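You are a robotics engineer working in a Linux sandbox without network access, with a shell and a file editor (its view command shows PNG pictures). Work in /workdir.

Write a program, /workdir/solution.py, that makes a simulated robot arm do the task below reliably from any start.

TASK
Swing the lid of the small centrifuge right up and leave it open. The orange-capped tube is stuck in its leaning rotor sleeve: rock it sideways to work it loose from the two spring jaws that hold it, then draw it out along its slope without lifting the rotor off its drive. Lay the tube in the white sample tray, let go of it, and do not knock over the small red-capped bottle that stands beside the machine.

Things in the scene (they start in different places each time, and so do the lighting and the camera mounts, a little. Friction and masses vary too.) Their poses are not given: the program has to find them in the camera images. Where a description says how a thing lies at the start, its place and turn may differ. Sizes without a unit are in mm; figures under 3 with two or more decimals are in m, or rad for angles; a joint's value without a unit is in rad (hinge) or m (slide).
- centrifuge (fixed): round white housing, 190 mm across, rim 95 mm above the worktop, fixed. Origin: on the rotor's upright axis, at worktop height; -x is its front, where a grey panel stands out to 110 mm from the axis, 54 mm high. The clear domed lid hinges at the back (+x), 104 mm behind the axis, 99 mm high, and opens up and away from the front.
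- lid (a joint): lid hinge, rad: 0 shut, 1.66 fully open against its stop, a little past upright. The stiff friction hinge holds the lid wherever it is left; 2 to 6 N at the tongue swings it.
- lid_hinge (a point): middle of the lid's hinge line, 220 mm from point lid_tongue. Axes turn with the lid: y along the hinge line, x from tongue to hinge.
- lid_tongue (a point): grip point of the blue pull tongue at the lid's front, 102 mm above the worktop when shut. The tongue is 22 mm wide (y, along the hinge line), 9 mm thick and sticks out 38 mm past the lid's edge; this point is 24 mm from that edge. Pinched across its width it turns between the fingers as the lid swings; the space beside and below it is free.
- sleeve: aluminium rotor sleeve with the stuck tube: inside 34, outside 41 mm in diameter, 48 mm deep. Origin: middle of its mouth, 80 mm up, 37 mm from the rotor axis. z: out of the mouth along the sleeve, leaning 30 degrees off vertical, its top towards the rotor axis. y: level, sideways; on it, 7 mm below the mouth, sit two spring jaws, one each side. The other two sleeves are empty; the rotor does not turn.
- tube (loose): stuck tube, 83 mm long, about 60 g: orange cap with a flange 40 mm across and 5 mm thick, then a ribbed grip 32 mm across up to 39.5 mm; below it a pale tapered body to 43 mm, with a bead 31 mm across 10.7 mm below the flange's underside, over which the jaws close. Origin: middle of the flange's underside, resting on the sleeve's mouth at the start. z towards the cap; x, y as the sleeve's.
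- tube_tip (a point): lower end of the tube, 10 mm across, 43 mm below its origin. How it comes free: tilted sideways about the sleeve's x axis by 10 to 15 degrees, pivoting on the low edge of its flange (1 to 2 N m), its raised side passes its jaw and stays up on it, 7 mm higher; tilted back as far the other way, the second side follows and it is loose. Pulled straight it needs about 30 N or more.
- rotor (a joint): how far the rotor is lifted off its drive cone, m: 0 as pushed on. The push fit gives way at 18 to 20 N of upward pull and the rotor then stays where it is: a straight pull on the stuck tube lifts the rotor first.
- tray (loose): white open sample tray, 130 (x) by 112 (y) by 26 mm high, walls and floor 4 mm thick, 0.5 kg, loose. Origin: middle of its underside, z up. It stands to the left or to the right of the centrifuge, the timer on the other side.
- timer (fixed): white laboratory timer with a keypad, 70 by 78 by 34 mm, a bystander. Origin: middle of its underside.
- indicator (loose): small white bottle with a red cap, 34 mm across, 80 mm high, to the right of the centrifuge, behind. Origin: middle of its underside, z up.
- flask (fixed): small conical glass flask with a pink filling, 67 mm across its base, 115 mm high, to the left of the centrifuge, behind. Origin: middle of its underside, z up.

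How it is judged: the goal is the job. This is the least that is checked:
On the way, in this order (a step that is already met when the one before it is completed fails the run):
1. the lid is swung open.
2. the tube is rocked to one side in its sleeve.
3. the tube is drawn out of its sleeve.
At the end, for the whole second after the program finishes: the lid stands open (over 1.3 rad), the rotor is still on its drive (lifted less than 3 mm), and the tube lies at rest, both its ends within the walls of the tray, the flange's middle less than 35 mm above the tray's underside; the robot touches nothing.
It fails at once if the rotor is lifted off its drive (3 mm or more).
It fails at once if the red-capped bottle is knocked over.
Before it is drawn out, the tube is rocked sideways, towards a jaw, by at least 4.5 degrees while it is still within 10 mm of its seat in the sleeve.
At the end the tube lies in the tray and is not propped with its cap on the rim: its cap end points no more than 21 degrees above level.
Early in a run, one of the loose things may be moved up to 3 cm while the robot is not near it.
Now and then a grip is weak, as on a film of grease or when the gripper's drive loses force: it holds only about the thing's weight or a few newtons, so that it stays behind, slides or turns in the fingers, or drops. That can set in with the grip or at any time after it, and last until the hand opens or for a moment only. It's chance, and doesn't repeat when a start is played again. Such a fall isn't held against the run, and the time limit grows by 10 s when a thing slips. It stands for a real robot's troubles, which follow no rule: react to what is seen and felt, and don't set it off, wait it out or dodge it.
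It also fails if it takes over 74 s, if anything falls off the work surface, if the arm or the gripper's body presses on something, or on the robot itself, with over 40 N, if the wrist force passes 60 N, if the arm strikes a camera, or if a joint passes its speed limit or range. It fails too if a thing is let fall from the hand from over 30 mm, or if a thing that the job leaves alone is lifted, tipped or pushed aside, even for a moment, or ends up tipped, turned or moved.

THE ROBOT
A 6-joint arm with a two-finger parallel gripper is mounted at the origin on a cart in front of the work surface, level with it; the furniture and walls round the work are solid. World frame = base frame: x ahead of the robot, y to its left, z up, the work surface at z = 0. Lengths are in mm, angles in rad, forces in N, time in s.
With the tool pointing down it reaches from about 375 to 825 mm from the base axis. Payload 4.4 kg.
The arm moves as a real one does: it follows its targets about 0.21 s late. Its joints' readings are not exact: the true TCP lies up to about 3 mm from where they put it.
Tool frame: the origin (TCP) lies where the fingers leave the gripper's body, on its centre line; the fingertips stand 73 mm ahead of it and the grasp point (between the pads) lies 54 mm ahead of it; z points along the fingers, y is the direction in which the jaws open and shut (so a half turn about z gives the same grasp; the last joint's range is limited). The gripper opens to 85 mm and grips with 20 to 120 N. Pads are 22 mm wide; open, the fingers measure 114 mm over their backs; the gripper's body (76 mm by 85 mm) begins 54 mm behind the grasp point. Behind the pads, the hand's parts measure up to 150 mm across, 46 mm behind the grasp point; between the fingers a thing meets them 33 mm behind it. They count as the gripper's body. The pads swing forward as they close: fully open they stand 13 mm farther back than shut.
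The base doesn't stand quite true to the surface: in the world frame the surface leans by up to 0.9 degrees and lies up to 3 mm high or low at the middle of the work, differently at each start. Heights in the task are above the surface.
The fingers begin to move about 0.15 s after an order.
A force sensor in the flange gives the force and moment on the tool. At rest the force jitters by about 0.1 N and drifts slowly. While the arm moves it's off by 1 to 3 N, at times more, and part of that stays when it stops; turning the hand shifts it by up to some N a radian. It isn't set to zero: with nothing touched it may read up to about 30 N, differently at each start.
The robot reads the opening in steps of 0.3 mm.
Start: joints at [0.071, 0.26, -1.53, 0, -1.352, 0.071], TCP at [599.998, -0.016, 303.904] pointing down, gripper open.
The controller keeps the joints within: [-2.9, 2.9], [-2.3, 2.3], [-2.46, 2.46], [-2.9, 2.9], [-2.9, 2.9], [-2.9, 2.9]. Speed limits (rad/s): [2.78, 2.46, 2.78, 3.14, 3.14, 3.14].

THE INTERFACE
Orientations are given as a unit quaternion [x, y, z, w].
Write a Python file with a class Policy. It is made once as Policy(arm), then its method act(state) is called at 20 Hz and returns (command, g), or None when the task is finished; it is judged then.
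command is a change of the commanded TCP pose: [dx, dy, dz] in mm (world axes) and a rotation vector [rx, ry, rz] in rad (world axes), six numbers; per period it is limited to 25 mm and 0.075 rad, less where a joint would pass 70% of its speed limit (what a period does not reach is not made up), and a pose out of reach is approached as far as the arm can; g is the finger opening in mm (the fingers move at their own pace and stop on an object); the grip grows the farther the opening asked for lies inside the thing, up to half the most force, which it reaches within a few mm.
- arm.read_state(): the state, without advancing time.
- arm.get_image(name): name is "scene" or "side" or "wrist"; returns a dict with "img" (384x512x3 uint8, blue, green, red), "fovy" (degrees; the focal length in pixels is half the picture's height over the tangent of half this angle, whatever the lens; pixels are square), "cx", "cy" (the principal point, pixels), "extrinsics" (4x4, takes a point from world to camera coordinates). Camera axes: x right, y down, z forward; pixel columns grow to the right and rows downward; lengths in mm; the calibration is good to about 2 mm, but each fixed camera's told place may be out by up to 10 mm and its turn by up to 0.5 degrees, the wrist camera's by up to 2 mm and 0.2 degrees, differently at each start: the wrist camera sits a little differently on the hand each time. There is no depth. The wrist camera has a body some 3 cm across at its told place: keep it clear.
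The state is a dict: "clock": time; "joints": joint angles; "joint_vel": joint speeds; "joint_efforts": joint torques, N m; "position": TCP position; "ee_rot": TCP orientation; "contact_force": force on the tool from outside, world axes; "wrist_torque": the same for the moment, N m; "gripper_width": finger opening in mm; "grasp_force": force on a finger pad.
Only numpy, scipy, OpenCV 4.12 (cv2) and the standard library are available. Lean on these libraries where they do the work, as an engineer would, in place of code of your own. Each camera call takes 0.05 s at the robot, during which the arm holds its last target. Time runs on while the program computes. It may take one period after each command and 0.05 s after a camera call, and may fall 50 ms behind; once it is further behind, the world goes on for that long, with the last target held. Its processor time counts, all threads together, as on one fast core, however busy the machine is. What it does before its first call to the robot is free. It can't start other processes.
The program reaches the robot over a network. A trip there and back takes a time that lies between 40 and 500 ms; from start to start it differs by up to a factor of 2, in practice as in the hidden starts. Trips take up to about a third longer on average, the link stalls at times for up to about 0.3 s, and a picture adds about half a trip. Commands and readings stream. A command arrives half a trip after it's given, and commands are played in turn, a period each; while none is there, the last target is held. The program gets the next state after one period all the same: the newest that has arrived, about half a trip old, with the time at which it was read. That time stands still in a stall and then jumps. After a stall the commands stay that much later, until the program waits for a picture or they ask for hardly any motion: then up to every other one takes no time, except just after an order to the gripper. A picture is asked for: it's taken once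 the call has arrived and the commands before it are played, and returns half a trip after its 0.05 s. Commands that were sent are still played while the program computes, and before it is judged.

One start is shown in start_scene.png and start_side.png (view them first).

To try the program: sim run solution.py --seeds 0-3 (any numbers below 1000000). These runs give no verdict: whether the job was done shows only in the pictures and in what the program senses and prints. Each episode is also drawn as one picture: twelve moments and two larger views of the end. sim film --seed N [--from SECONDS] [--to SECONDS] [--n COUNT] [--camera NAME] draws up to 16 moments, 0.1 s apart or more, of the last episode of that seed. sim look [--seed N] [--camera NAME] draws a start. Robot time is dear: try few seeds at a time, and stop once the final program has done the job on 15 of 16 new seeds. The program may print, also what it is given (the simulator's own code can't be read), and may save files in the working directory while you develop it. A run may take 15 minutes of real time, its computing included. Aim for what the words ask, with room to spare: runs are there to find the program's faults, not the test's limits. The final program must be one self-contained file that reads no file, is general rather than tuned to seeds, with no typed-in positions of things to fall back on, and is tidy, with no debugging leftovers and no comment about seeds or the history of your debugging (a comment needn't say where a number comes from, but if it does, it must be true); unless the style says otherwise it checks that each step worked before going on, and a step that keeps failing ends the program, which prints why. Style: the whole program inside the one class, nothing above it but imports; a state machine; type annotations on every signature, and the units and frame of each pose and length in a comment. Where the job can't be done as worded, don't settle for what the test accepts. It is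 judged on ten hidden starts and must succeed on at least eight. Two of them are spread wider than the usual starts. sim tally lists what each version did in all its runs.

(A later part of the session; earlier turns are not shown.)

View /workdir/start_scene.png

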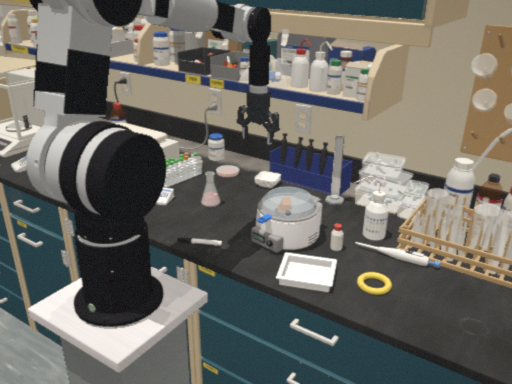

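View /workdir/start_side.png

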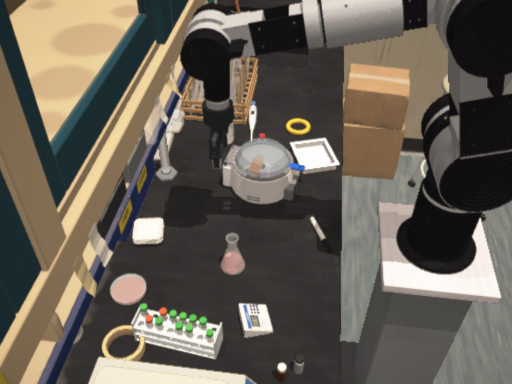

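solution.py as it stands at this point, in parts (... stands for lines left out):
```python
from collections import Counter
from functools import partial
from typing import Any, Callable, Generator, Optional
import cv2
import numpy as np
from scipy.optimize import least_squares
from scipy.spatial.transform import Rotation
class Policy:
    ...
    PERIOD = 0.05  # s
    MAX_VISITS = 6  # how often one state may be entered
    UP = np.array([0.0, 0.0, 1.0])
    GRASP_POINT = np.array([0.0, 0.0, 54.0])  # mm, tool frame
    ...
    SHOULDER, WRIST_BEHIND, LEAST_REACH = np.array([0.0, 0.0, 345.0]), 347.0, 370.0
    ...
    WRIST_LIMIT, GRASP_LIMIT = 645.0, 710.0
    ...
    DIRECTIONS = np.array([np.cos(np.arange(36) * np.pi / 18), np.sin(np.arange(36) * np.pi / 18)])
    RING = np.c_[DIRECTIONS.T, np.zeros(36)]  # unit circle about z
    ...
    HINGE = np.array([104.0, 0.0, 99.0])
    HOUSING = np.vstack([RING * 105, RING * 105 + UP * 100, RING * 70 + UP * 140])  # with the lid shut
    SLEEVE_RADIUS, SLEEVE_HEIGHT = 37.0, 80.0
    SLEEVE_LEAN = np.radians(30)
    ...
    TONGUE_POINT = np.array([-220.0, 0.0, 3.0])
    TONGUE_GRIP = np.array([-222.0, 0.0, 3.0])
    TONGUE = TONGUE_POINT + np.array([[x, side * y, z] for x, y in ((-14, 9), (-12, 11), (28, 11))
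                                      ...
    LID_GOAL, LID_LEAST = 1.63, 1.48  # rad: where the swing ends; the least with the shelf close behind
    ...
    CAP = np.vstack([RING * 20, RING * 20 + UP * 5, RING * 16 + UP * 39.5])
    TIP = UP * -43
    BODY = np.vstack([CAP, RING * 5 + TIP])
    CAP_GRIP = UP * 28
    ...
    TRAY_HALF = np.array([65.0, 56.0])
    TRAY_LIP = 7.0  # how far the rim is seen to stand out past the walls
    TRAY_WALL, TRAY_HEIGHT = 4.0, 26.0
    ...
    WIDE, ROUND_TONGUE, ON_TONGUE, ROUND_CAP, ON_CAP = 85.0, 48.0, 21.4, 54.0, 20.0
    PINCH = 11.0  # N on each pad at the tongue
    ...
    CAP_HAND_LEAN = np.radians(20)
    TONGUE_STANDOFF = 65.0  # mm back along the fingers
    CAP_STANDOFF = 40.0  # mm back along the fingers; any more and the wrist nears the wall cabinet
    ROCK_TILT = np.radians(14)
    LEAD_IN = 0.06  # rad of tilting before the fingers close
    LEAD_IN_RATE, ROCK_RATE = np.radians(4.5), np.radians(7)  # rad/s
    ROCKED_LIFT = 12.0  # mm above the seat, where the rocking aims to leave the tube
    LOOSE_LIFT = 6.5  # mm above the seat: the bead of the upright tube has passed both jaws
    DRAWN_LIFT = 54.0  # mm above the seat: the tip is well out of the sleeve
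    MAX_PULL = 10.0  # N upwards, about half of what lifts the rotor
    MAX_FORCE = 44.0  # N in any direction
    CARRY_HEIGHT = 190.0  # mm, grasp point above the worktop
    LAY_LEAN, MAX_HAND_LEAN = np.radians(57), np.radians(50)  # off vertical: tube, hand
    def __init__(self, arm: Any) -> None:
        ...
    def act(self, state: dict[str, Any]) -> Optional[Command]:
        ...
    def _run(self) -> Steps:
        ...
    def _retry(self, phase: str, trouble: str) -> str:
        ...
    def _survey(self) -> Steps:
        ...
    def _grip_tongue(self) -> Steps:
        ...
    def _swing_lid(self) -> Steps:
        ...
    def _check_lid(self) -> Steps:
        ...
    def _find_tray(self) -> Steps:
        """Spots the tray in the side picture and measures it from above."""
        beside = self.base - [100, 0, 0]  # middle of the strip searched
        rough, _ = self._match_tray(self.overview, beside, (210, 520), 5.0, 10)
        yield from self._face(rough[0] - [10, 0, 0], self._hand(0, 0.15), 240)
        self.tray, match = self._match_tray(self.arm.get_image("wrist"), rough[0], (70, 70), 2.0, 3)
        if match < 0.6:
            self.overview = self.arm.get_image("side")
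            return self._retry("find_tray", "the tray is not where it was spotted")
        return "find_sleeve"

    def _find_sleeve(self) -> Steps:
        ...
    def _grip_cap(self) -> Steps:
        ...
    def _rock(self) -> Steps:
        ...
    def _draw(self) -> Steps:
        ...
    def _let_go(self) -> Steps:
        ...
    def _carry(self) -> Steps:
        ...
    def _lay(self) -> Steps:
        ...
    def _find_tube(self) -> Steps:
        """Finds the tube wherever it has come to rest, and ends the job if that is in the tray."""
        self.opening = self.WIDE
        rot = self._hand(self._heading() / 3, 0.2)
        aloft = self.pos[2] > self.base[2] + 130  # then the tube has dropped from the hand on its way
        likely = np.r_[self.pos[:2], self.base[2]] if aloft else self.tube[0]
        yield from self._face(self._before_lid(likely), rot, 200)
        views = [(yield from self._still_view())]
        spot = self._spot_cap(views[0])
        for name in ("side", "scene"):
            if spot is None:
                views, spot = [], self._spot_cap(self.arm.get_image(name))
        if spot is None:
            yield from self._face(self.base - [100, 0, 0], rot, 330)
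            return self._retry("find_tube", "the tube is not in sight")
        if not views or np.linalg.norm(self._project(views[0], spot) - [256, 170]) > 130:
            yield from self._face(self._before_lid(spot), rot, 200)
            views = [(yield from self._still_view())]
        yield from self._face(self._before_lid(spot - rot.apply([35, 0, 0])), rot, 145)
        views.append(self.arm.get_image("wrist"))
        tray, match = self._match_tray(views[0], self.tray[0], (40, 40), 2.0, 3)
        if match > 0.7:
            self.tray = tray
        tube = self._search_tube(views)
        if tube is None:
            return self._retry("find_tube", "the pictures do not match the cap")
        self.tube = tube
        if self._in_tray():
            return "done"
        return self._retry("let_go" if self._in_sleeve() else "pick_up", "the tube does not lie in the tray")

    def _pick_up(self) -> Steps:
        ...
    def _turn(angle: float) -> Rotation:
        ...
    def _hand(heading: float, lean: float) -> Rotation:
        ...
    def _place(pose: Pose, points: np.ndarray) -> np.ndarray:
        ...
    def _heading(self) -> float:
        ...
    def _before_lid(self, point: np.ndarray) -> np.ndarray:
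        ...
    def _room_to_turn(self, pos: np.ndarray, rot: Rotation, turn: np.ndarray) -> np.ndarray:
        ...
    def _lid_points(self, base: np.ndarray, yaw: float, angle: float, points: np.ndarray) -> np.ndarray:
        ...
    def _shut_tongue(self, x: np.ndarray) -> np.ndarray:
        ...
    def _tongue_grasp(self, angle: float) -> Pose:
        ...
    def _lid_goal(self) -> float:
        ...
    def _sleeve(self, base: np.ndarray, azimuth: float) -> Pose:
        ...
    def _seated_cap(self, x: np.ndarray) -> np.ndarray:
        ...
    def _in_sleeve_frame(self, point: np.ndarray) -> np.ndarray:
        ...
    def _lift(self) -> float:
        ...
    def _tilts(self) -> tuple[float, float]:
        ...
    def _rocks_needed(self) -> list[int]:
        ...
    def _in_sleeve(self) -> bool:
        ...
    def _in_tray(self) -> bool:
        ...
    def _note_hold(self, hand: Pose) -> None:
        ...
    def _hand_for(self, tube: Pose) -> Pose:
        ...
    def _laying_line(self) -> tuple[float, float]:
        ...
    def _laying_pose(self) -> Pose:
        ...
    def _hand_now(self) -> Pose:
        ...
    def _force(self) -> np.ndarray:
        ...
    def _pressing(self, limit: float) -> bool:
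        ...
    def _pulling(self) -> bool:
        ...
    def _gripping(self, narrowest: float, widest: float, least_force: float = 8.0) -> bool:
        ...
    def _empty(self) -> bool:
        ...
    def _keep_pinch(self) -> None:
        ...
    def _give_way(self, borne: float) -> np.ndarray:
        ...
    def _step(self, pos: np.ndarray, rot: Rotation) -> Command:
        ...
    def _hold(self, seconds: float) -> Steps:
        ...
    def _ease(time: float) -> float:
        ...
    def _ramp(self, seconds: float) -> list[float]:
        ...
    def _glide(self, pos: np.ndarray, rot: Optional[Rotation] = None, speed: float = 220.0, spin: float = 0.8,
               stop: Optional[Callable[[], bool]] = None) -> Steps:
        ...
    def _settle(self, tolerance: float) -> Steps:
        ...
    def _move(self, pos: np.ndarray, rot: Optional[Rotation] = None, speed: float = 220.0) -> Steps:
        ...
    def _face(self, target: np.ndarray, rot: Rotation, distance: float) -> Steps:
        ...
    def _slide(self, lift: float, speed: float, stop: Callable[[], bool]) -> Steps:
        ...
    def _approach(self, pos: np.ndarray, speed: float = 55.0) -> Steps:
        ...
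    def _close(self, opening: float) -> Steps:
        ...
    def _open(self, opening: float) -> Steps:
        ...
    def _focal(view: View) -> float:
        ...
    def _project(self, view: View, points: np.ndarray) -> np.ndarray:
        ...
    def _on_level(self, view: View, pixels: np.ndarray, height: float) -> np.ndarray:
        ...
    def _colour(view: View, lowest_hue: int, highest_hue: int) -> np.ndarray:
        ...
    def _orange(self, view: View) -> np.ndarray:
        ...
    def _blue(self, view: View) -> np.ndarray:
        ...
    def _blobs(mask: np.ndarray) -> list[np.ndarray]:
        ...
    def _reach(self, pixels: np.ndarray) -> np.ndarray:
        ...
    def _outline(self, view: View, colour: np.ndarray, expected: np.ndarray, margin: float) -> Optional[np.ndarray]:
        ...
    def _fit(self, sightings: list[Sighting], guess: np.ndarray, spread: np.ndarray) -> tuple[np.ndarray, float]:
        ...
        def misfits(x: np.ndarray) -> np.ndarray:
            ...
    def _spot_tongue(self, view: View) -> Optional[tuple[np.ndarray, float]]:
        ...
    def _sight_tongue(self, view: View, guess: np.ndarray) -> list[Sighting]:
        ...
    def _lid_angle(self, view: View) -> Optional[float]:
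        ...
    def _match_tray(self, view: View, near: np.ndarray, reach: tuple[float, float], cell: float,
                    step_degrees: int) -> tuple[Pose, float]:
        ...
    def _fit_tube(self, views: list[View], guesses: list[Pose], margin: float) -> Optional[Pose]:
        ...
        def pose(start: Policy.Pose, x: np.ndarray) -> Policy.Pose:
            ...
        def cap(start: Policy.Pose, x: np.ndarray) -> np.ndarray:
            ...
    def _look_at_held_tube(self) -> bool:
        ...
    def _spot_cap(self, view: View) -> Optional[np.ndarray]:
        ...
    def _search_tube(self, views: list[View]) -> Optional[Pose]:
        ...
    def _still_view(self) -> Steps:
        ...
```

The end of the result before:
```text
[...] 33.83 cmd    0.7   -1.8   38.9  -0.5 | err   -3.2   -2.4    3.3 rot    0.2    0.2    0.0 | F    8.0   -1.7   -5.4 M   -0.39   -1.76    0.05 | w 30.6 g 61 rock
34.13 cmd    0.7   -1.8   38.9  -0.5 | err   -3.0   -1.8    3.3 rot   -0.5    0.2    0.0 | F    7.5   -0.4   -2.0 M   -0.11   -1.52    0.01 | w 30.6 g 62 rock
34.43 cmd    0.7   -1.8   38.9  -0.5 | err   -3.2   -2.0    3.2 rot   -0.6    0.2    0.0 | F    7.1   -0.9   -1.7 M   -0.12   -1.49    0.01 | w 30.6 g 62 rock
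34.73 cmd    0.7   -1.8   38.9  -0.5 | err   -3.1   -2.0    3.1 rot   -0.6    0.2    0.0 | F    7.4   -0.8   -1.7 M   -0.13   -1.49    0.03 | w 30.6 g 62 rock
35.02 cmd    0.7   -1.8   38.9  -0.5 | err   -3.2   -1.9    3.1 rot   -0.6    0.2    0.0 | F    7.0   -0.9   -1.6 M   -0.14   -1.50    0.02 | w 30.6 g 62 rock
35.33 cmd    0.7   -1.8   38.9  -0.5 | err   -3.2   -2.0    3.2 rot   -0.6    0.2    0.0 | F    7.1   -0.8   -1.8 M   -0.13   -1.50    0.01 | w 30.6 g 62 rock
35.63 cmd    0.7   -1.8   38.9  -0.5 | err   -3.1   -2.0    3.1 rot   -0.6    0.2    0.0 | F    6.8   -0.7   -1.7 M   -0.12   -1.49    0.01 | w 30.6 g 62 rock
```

```bash
cd /workdir && sed -i 's/if match < 0.6:/if match < 0.5:/; s/if match > 0.7:/if match > 0.6:/' solution.py && run(){ (cat solution.py dev/wrap.txt; echo "FAULTS=$2"; cat dev/inj.txt) > dev/try_$1.py; sim run dev/try_$1.py --seeds $1; }; run 110 "['miss']"
```

```text
seed 110: ran (77.12 s, 0.79 s of it while the program computed)
  peaks (forces smoothed over 0.04 s; joint_speed as a share of its limit): {'wrist_N': 27.32, 'joint_speed': 0.56}
  printed:
    log 220460684
      [2.8] survey [587.64  18.28  -2.84] yaw 0.0 az 62.0 [0.2, 0.4]
      [5.5] grip_tongue  
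      [11.6] swing_lid |F|max 27 Fz -12.3..13.7  
      [14.5] check_lid lid 1.61 [('tray', [368.0, 233.0], 160, 0.97)]
      [16.6] find_tray  [('tray', [374.0, 239.0], 159, 0.98)]
      [21.0] find_sleeve [586.93  17.69  -2.68] yaw 0.0 az 61.9 [0.34]
      [24.6] grip_cap |F|max 5 Fz -0.9..2.3 held [0. 0. 0.] pitch 10 
    25.2 s, rock: the grip on the cap gave way.
      [25.2] rock |F|max 4 Fz -3.0..1.7 tube@sleeve [0. 0. 0.] tilt -0.0 held [0. 0. 0.] pitch 10 
      [26.8] let_go tube@sleeve [-0.05 -0.09  0.32] tilt -0.0  [0.26]
      [30.7] grip_cap |F|max 2 Fz -1.2..1.3 held [0. 0. 0.] pitch 10 
      [40.4] rock |F|max 19 Fz -11.0..16.7 tube@sleeve [ 0.08 -1.29 10.27] tilt -0.0 held [-2.35 -0.58  2.36] pitch 14 [0.31, 0.31, 0.31]
      [42.5] draw |F|max 9 Fz -2.5..8.2 tube@sleeve [ 0.78 -0.92 53.74] tilt -0.2 held [-2.34 -0.28  2.74] pitch 15 [0.32, 0.32, 0.32]
      [47.2] carry  
      [53.9] lay |F|max 18 Fz -2.7..17.6 held [-2.26 -0.05  2.13] pitch 14 [0.34, 0.34, 0.34]
    57.6 s, find_tube: the tube does not lie in the tray.
      [57.6] find_tube tip [-129.    204.2    25.02] top [-80.52 138.23  14.79] elev -7.1 [('tray', [392.0, 239.0], 63, 0.27), 1.87, 1.86, 0.38, 0.38, 1.76, 1.75, 2.22, 2.2]
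      [65.7] pick_up held [-5.09  0.5  10.29] pitch 97 
      [68.2] carry  
      [72.2] lay |F|max 3 Fz -2.2..-0.1 held [-6.97 -0.07 11.37] pitch 92 [0.53, 0.53, 0.52]
    Done at 75.3 s: the lid is open and the tube lies in the tray.
      [75.3] find_tube tip [-29.6   22.39  25.75] top [ 36.12 -26.49  15.91] elev -6.9 [('tray', [374.0, 241.0], 159, 0.88), 1.93, 1.93, 0.54, 0.54, 1.8, 1.8, 2.21, 2.19]
seed 110 drawn, picture: /workdir/pics/film_34_110.png
1 run
```

```bash
cd /workdir && md5sum solution.py && sim run solution.py --seeds 200-203
```

```text
079be9193d43435b176915f616b24213  solution.py
seed 200: ran (51.24 s, 0.4 s of it while the program computed)
  peaks (forces smoothed over 0.04 s; joint_speed as a share of its limit): {'wrist_N': 28.6, 'joint_speed': 0.47}
  printed:
    Done at 49.5 s: the lid is open and the tube lies in the tray.
seed 201: ran (49.34 s, 0.31 s of it while the program computed)
  peaks (forces smoothed over 0.04 s; joint_speed as a share of its limit): {'wrist_N': 31.61, 'joint_speed': 0.57}
  printed:
    Done at 47.7 s: the lid is open and the tube lies in the tray.
seed 202: ran (49.65 s, 0.39 s of it while the program computed)
  peaks (forces smoothed over 0.04 s; joint_speed as a share of its limit): {'wrist_N': 37.15, 'joint_speed': 0.48}
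  printed:
    Done at 47.9 s: the lid is open and the tube lies in the tray.
seed 203: ran (53.31 s, 0.27 s of it while the program computed)
  peaks (forces smoothed over 0.04 s; joint_speed as a share of its limit): {'wrist_N': 31.55, 'joint_speed': 0.48}
  printed:
    Done at 51.6 s: the lid is open and the tube lies in the tray.
seed 200 drawn, picture: /workdir/pics/film_38_200.png
seed 201 drawn, picture: /workdir/pics/film_38_201.png
seed 202 drawn, picture: /workdir/pics/film_38_202.png
seed 203 drawn, picture: /workdir/pics/film_38_203.png
4 run
```

```bash
cd /workdir && sim run solution.py --seeds 204-207; cat > dev/mont.py <<'E'
import cv2,glob,sys,os,numpy as np
L=[]
for s in range(int(sys.argv[1]),int(sys.argv[2])+1):
    f=max(glob.glob(f'pics/film_*_{s}.png'),key=os.path.getmtime); im=cv2.imread(f)
    t=cv2.resize(im[675:],None,fx=.75,fy=.75,interpolation=cv2.INTER_AREA); cv2.putText(t,str(s),(10,50),0,1,(0,255,255),2); L.append(t)
cv2.imwrite('pics/m.png',np.vstack([np.hstack(L[i:i+2]) for i in range(0,len(L),2)]))
E
python3 dev/mont.py 200 207
```

View /workdir/pics/m.png

```text
seed 204: ran (60.33 s, 0.3 s of it while the program computed)
  peaks (forces smoothed over 0.04 s; joint_speed as a share of its limit): {'wrist_N': 38.81, 'joint_speed': 0.6}
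  printed:
    24.6 s, rock: the grip on the cap gave way.
    30.6 s, rock: the grip on the cap gave way.
    Done at 58.7 s: the lid is open and the tube lies in the tray.
seed 205: ran (50.79 s, 0.36 s of it while the program computed)
  peaks (forces smoothed over 0.04 s; joint_speed as a share of its limit): {'wrist_N': 32.68, 'joint_speed': 0.49}
  printed:
    Done at 49.1 s: the lid is open and the tube lies in the tray.
seed 206: ran (47.52 s, 0.35 s of it while the program computed)
  peaks (forces smoothed over 0.04 s; joint_speed as a share of its limit): {'wrist_N': 31.31, 'joint_speed': 0.46}
  printed:
    Done at 45.9 s: the lid is open and the tube lies in the tray.
seed 207: ran (47.61 s, 0.33 s of it while the program computed)
  peaks (forces smoothed over 0.04 s; joint_speed as a share of its limit): {'wrist_N': 34.84, 'joint_speed': 0.51}
  printed:
    Done at 45.9 s: the lid is open and the tube lies in the tray.
seed 204 drawn, picture: /workdir/pics/film_42_204.png
seed 205 drawn, picture: /workdir/pics/film_42_205.png
seed 206 drawn, picture: /workdir/pics/film_42_206.png
seed 207 drawn, picture: /workdir/pics/film_42_207.png
4 run
```

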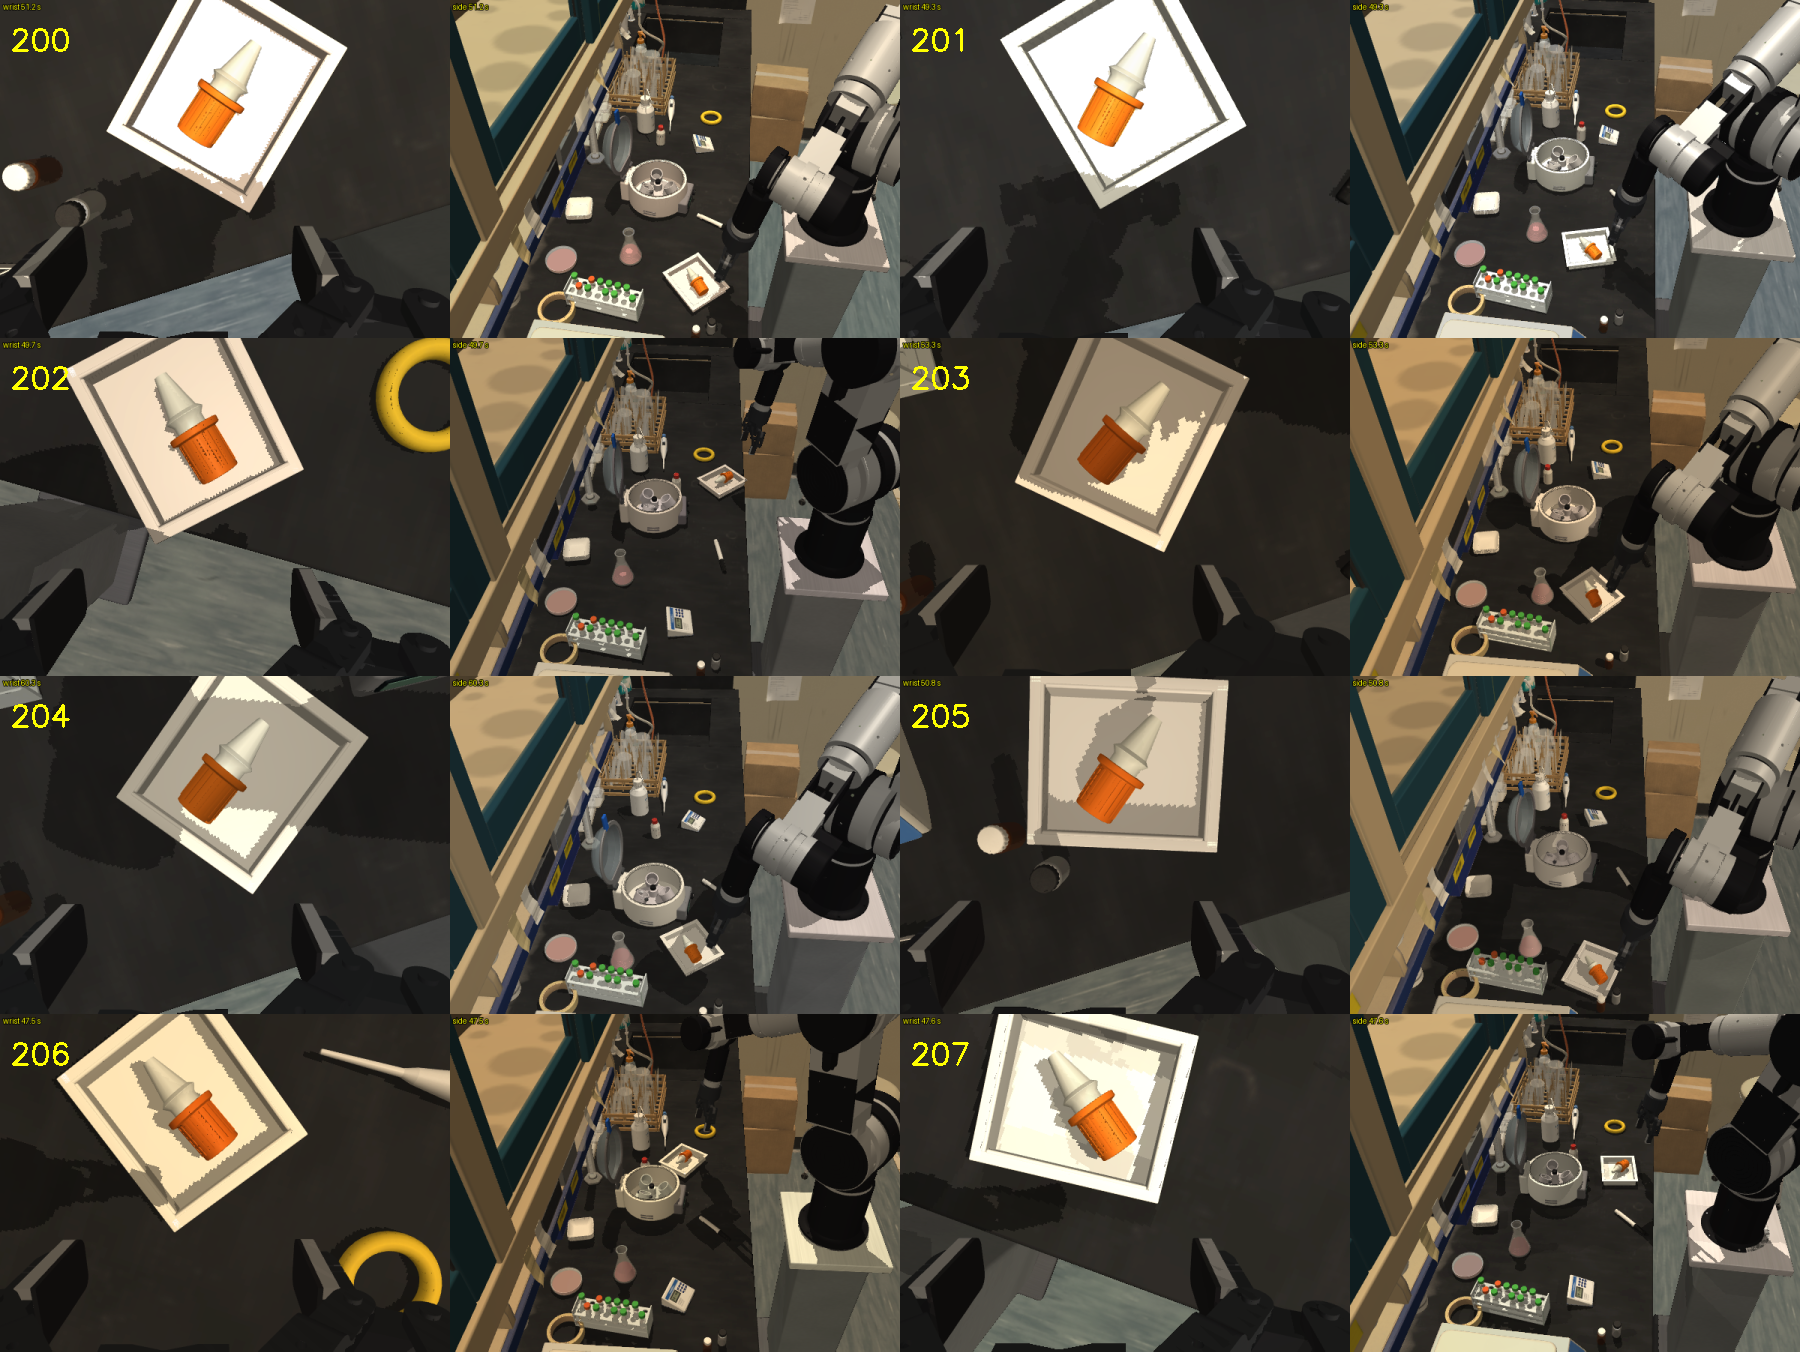

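```bash
cd /workdir && sim run solution.py --seeds 208-211; sim film --seed 205 --from 38 --to 47 --n 8 --camera side
```

```text
seed 208: ran (51.17 s, 0.43 s of it while the program computed)
  peaks (forces smoothed over 0.04 s; joint_speed as a share of its limit): {'wrist_N': 32.82, 'joint_speed': 0.37}
  printed:
    Done at 49.4 s: the lid is open and the tube lies in the tray.
seed 209: ran (55.75 s, 0.33 s of it while the program computed)
  peaks (forces smoothed over 0.04 s; joint_speed as a share of its limit): {'wrist_N': 34.35, 'joint_speed': 0.57}
  printed:
    24.4 s, rock: the grip on the cap gave way.
    Done at 54.1 s: the lid is open and the tube lies in the tray.
seed 210: ran (50.72 s, 0.31 s of it while the program computed)
  peaks (forces smoothed over 0.04 s; joint_speed as a share of its limit): {'wrist_N': 30.69, 'joint_speed': 0.44}
  printed:
    Done at 49.0 s: the lid is open and the tube lies in the tray.
seed 211: ran (50.26 s, 0.36 s of it while the program computed)
  peaks (forces smoothed over 0.04 s; joint_speed as a share of its limit): {'wrist_N': 32.24, 'joint_speed': 0.48}
  printed:
    Done at 48.5 s: the lid is open and the tube lies in the tray.
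seed 208 drawn, picture: /workdir/pics/film_46_208.png
seed 209 drawn, picture: /workdir/pics/film_46_209.png
seed 210 drawn, picture: /workdir/pics/film_46_210.png
seed 211 drawn, picture: /workdir/pics/film_46_211.png
4 run
picture: /workdir/pics/part_3_205.png
```

View /workdir/pics/part_3_205.png

```bash
cd /workdir && sim run solution.py --seeds 212-215; python3 dev/mont.py 208 215
```

View /workdir/pics/m.png

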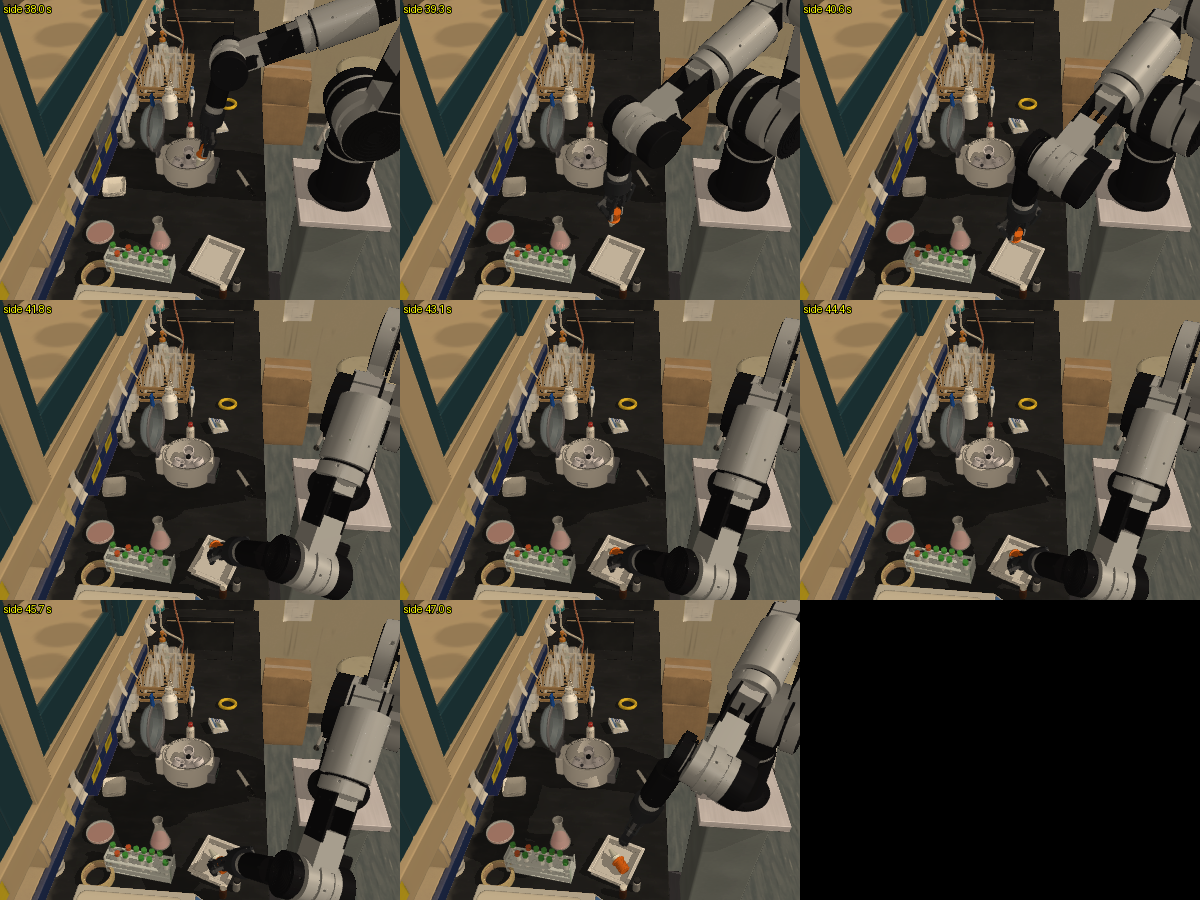

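```text
seed 212: ran (47.63 s, 0.37 s of it while the program computed)
  peaks (forces smoothed over 0.04 s; joint_speed as a share of its limit): {'wrist_N': 38.51, 'joint_speed': 0.51}
  printed:
    Done at 45.9 s: the lid is open and the tube lies in the tray.
seed 213: ran (51.74 s, 0.42 s of it while the program computed)
  peaks (forces smoothed over 0.04 s; joint_speed as a share of its limit): {'wrist_N': 31.79, 'joint_speed': 0.47}
  printed:
    Done at 50.0 s: the lid is open and the tube lies in the tray.
seed 214: ran (47.93 s, 0.35 s of it while the program computed)
  peaks (forces smoothed over 0.04 s; joint_speed as a share of its limit): {'wrist_N': 30.58, 'joint_speed': 0.42}
  printed:
    Done at 46.3 s: the lid is open and the tube lies in the tray.
seed 215: ran (51.06 s, 0.41 s of it while the program computed)
  peaks (forces smoothed over 0.04 s; joint_speed as a share of its limit): {'wrist_N': 32.24, 'joint_speed': 0.47}
  printed:
    Done at 49.3 s: the lid is open and the tube lies in the tray.
seed 212 drawn, picture: /workdir/pics/film_50_212.png
seed 213 drawn, picture: /workdir/pics/film_50_213.png
seed 214 drawn, picture: /workdir/pics/film_50_214.png
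seed 215 drawn, picture: /workdir/pics/film_50_215.png
4 run
```

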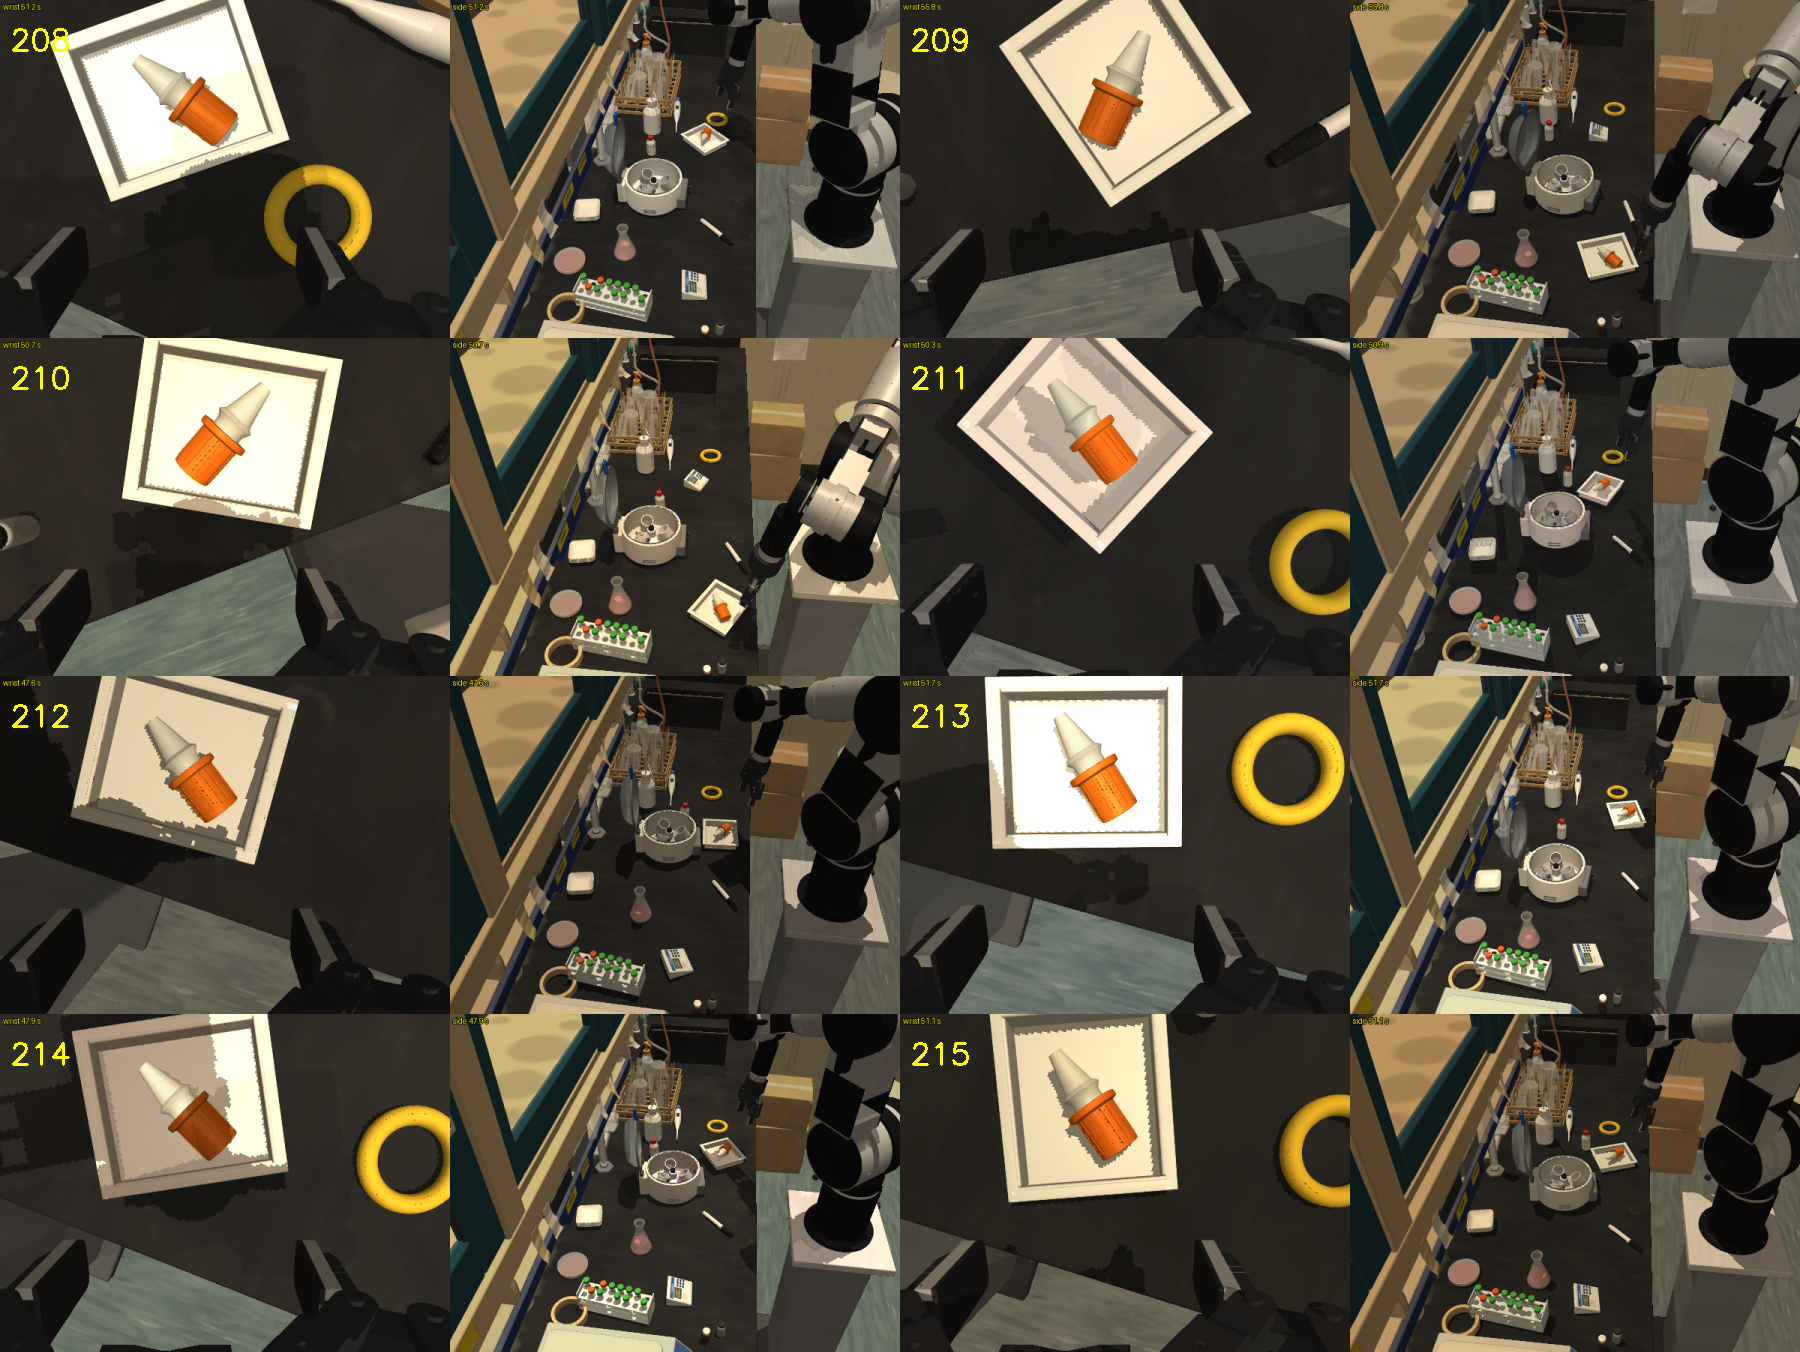

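```bash
cd /workdir && md5sum solution.py; sim tally; grep -n -i -E "seed|debug|todo|open\(\"|pickle" solution.py; awk 'length>120' solution.py; head -12 solution.py
```

```text
079be9193d43435b176915f616b24213  solution.py
versions 1-10: 13 runs
version 11, dev/try_8.py: 1 runs, on seeds 8; peak wrist force 29 N, highest fall 2 mm
version 12, dev/try_9.py: 1 runs, on seeds 9; peak wrist force 29 N, highest fall 0 mm
version 13, dev/try_5.py: 1 runs, on seeds 5; peak wrist force 56 N, highest fall 3 mm
version 14, dev/try_9.py: 1 runs, on seeds 9; peak wrist force 40 N, highest fall 0 mm
version 15, dev/try_9.py: 1 runs, on seeds 9; peak wrist force 43 N, highest fall 20 mm
version 16, dev/try.py: 2 runs, on seeds 16-17; peak wrist force 44 N, highest fall 0 mm
version 17, dev/try.py: 1 runs, on seeds 17; peak wrist force 32 N, highest fall 2 mm
version 18, dev/try.py: 4 runs, on seeds 100-103; peak wrist force 56 N, highest fall 3 mm
version 19, dev/try.py: 4 runs, on seeds 101,104-106; peak wrist force 36 N, highest fall 2 mm
version 20, dev/try.py: 4 runs, on seeds 107-110; peak wrist force 35 N, highest fall 2 mm
version 21, dev/try_110.py: 1 runs, on seeds 110; peak wrist force 27 N, highest fall 3 mm
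version 22, solution.py as it stands: 16 runs, on seeds 200-215; peak wrist force 39 N, highest fall 3 mm
from collections import Counter
from functools import partial
from typing import Any, Callable, Generator, Optional

import cv2
import numpy as np
from scipy.optimize import least_squares
from scipy.spatial.transform import Rotation


class Policy:
    """Opens the centrifuge, rocks the stuck tube loose, draws it out and lays it in the tray.
```

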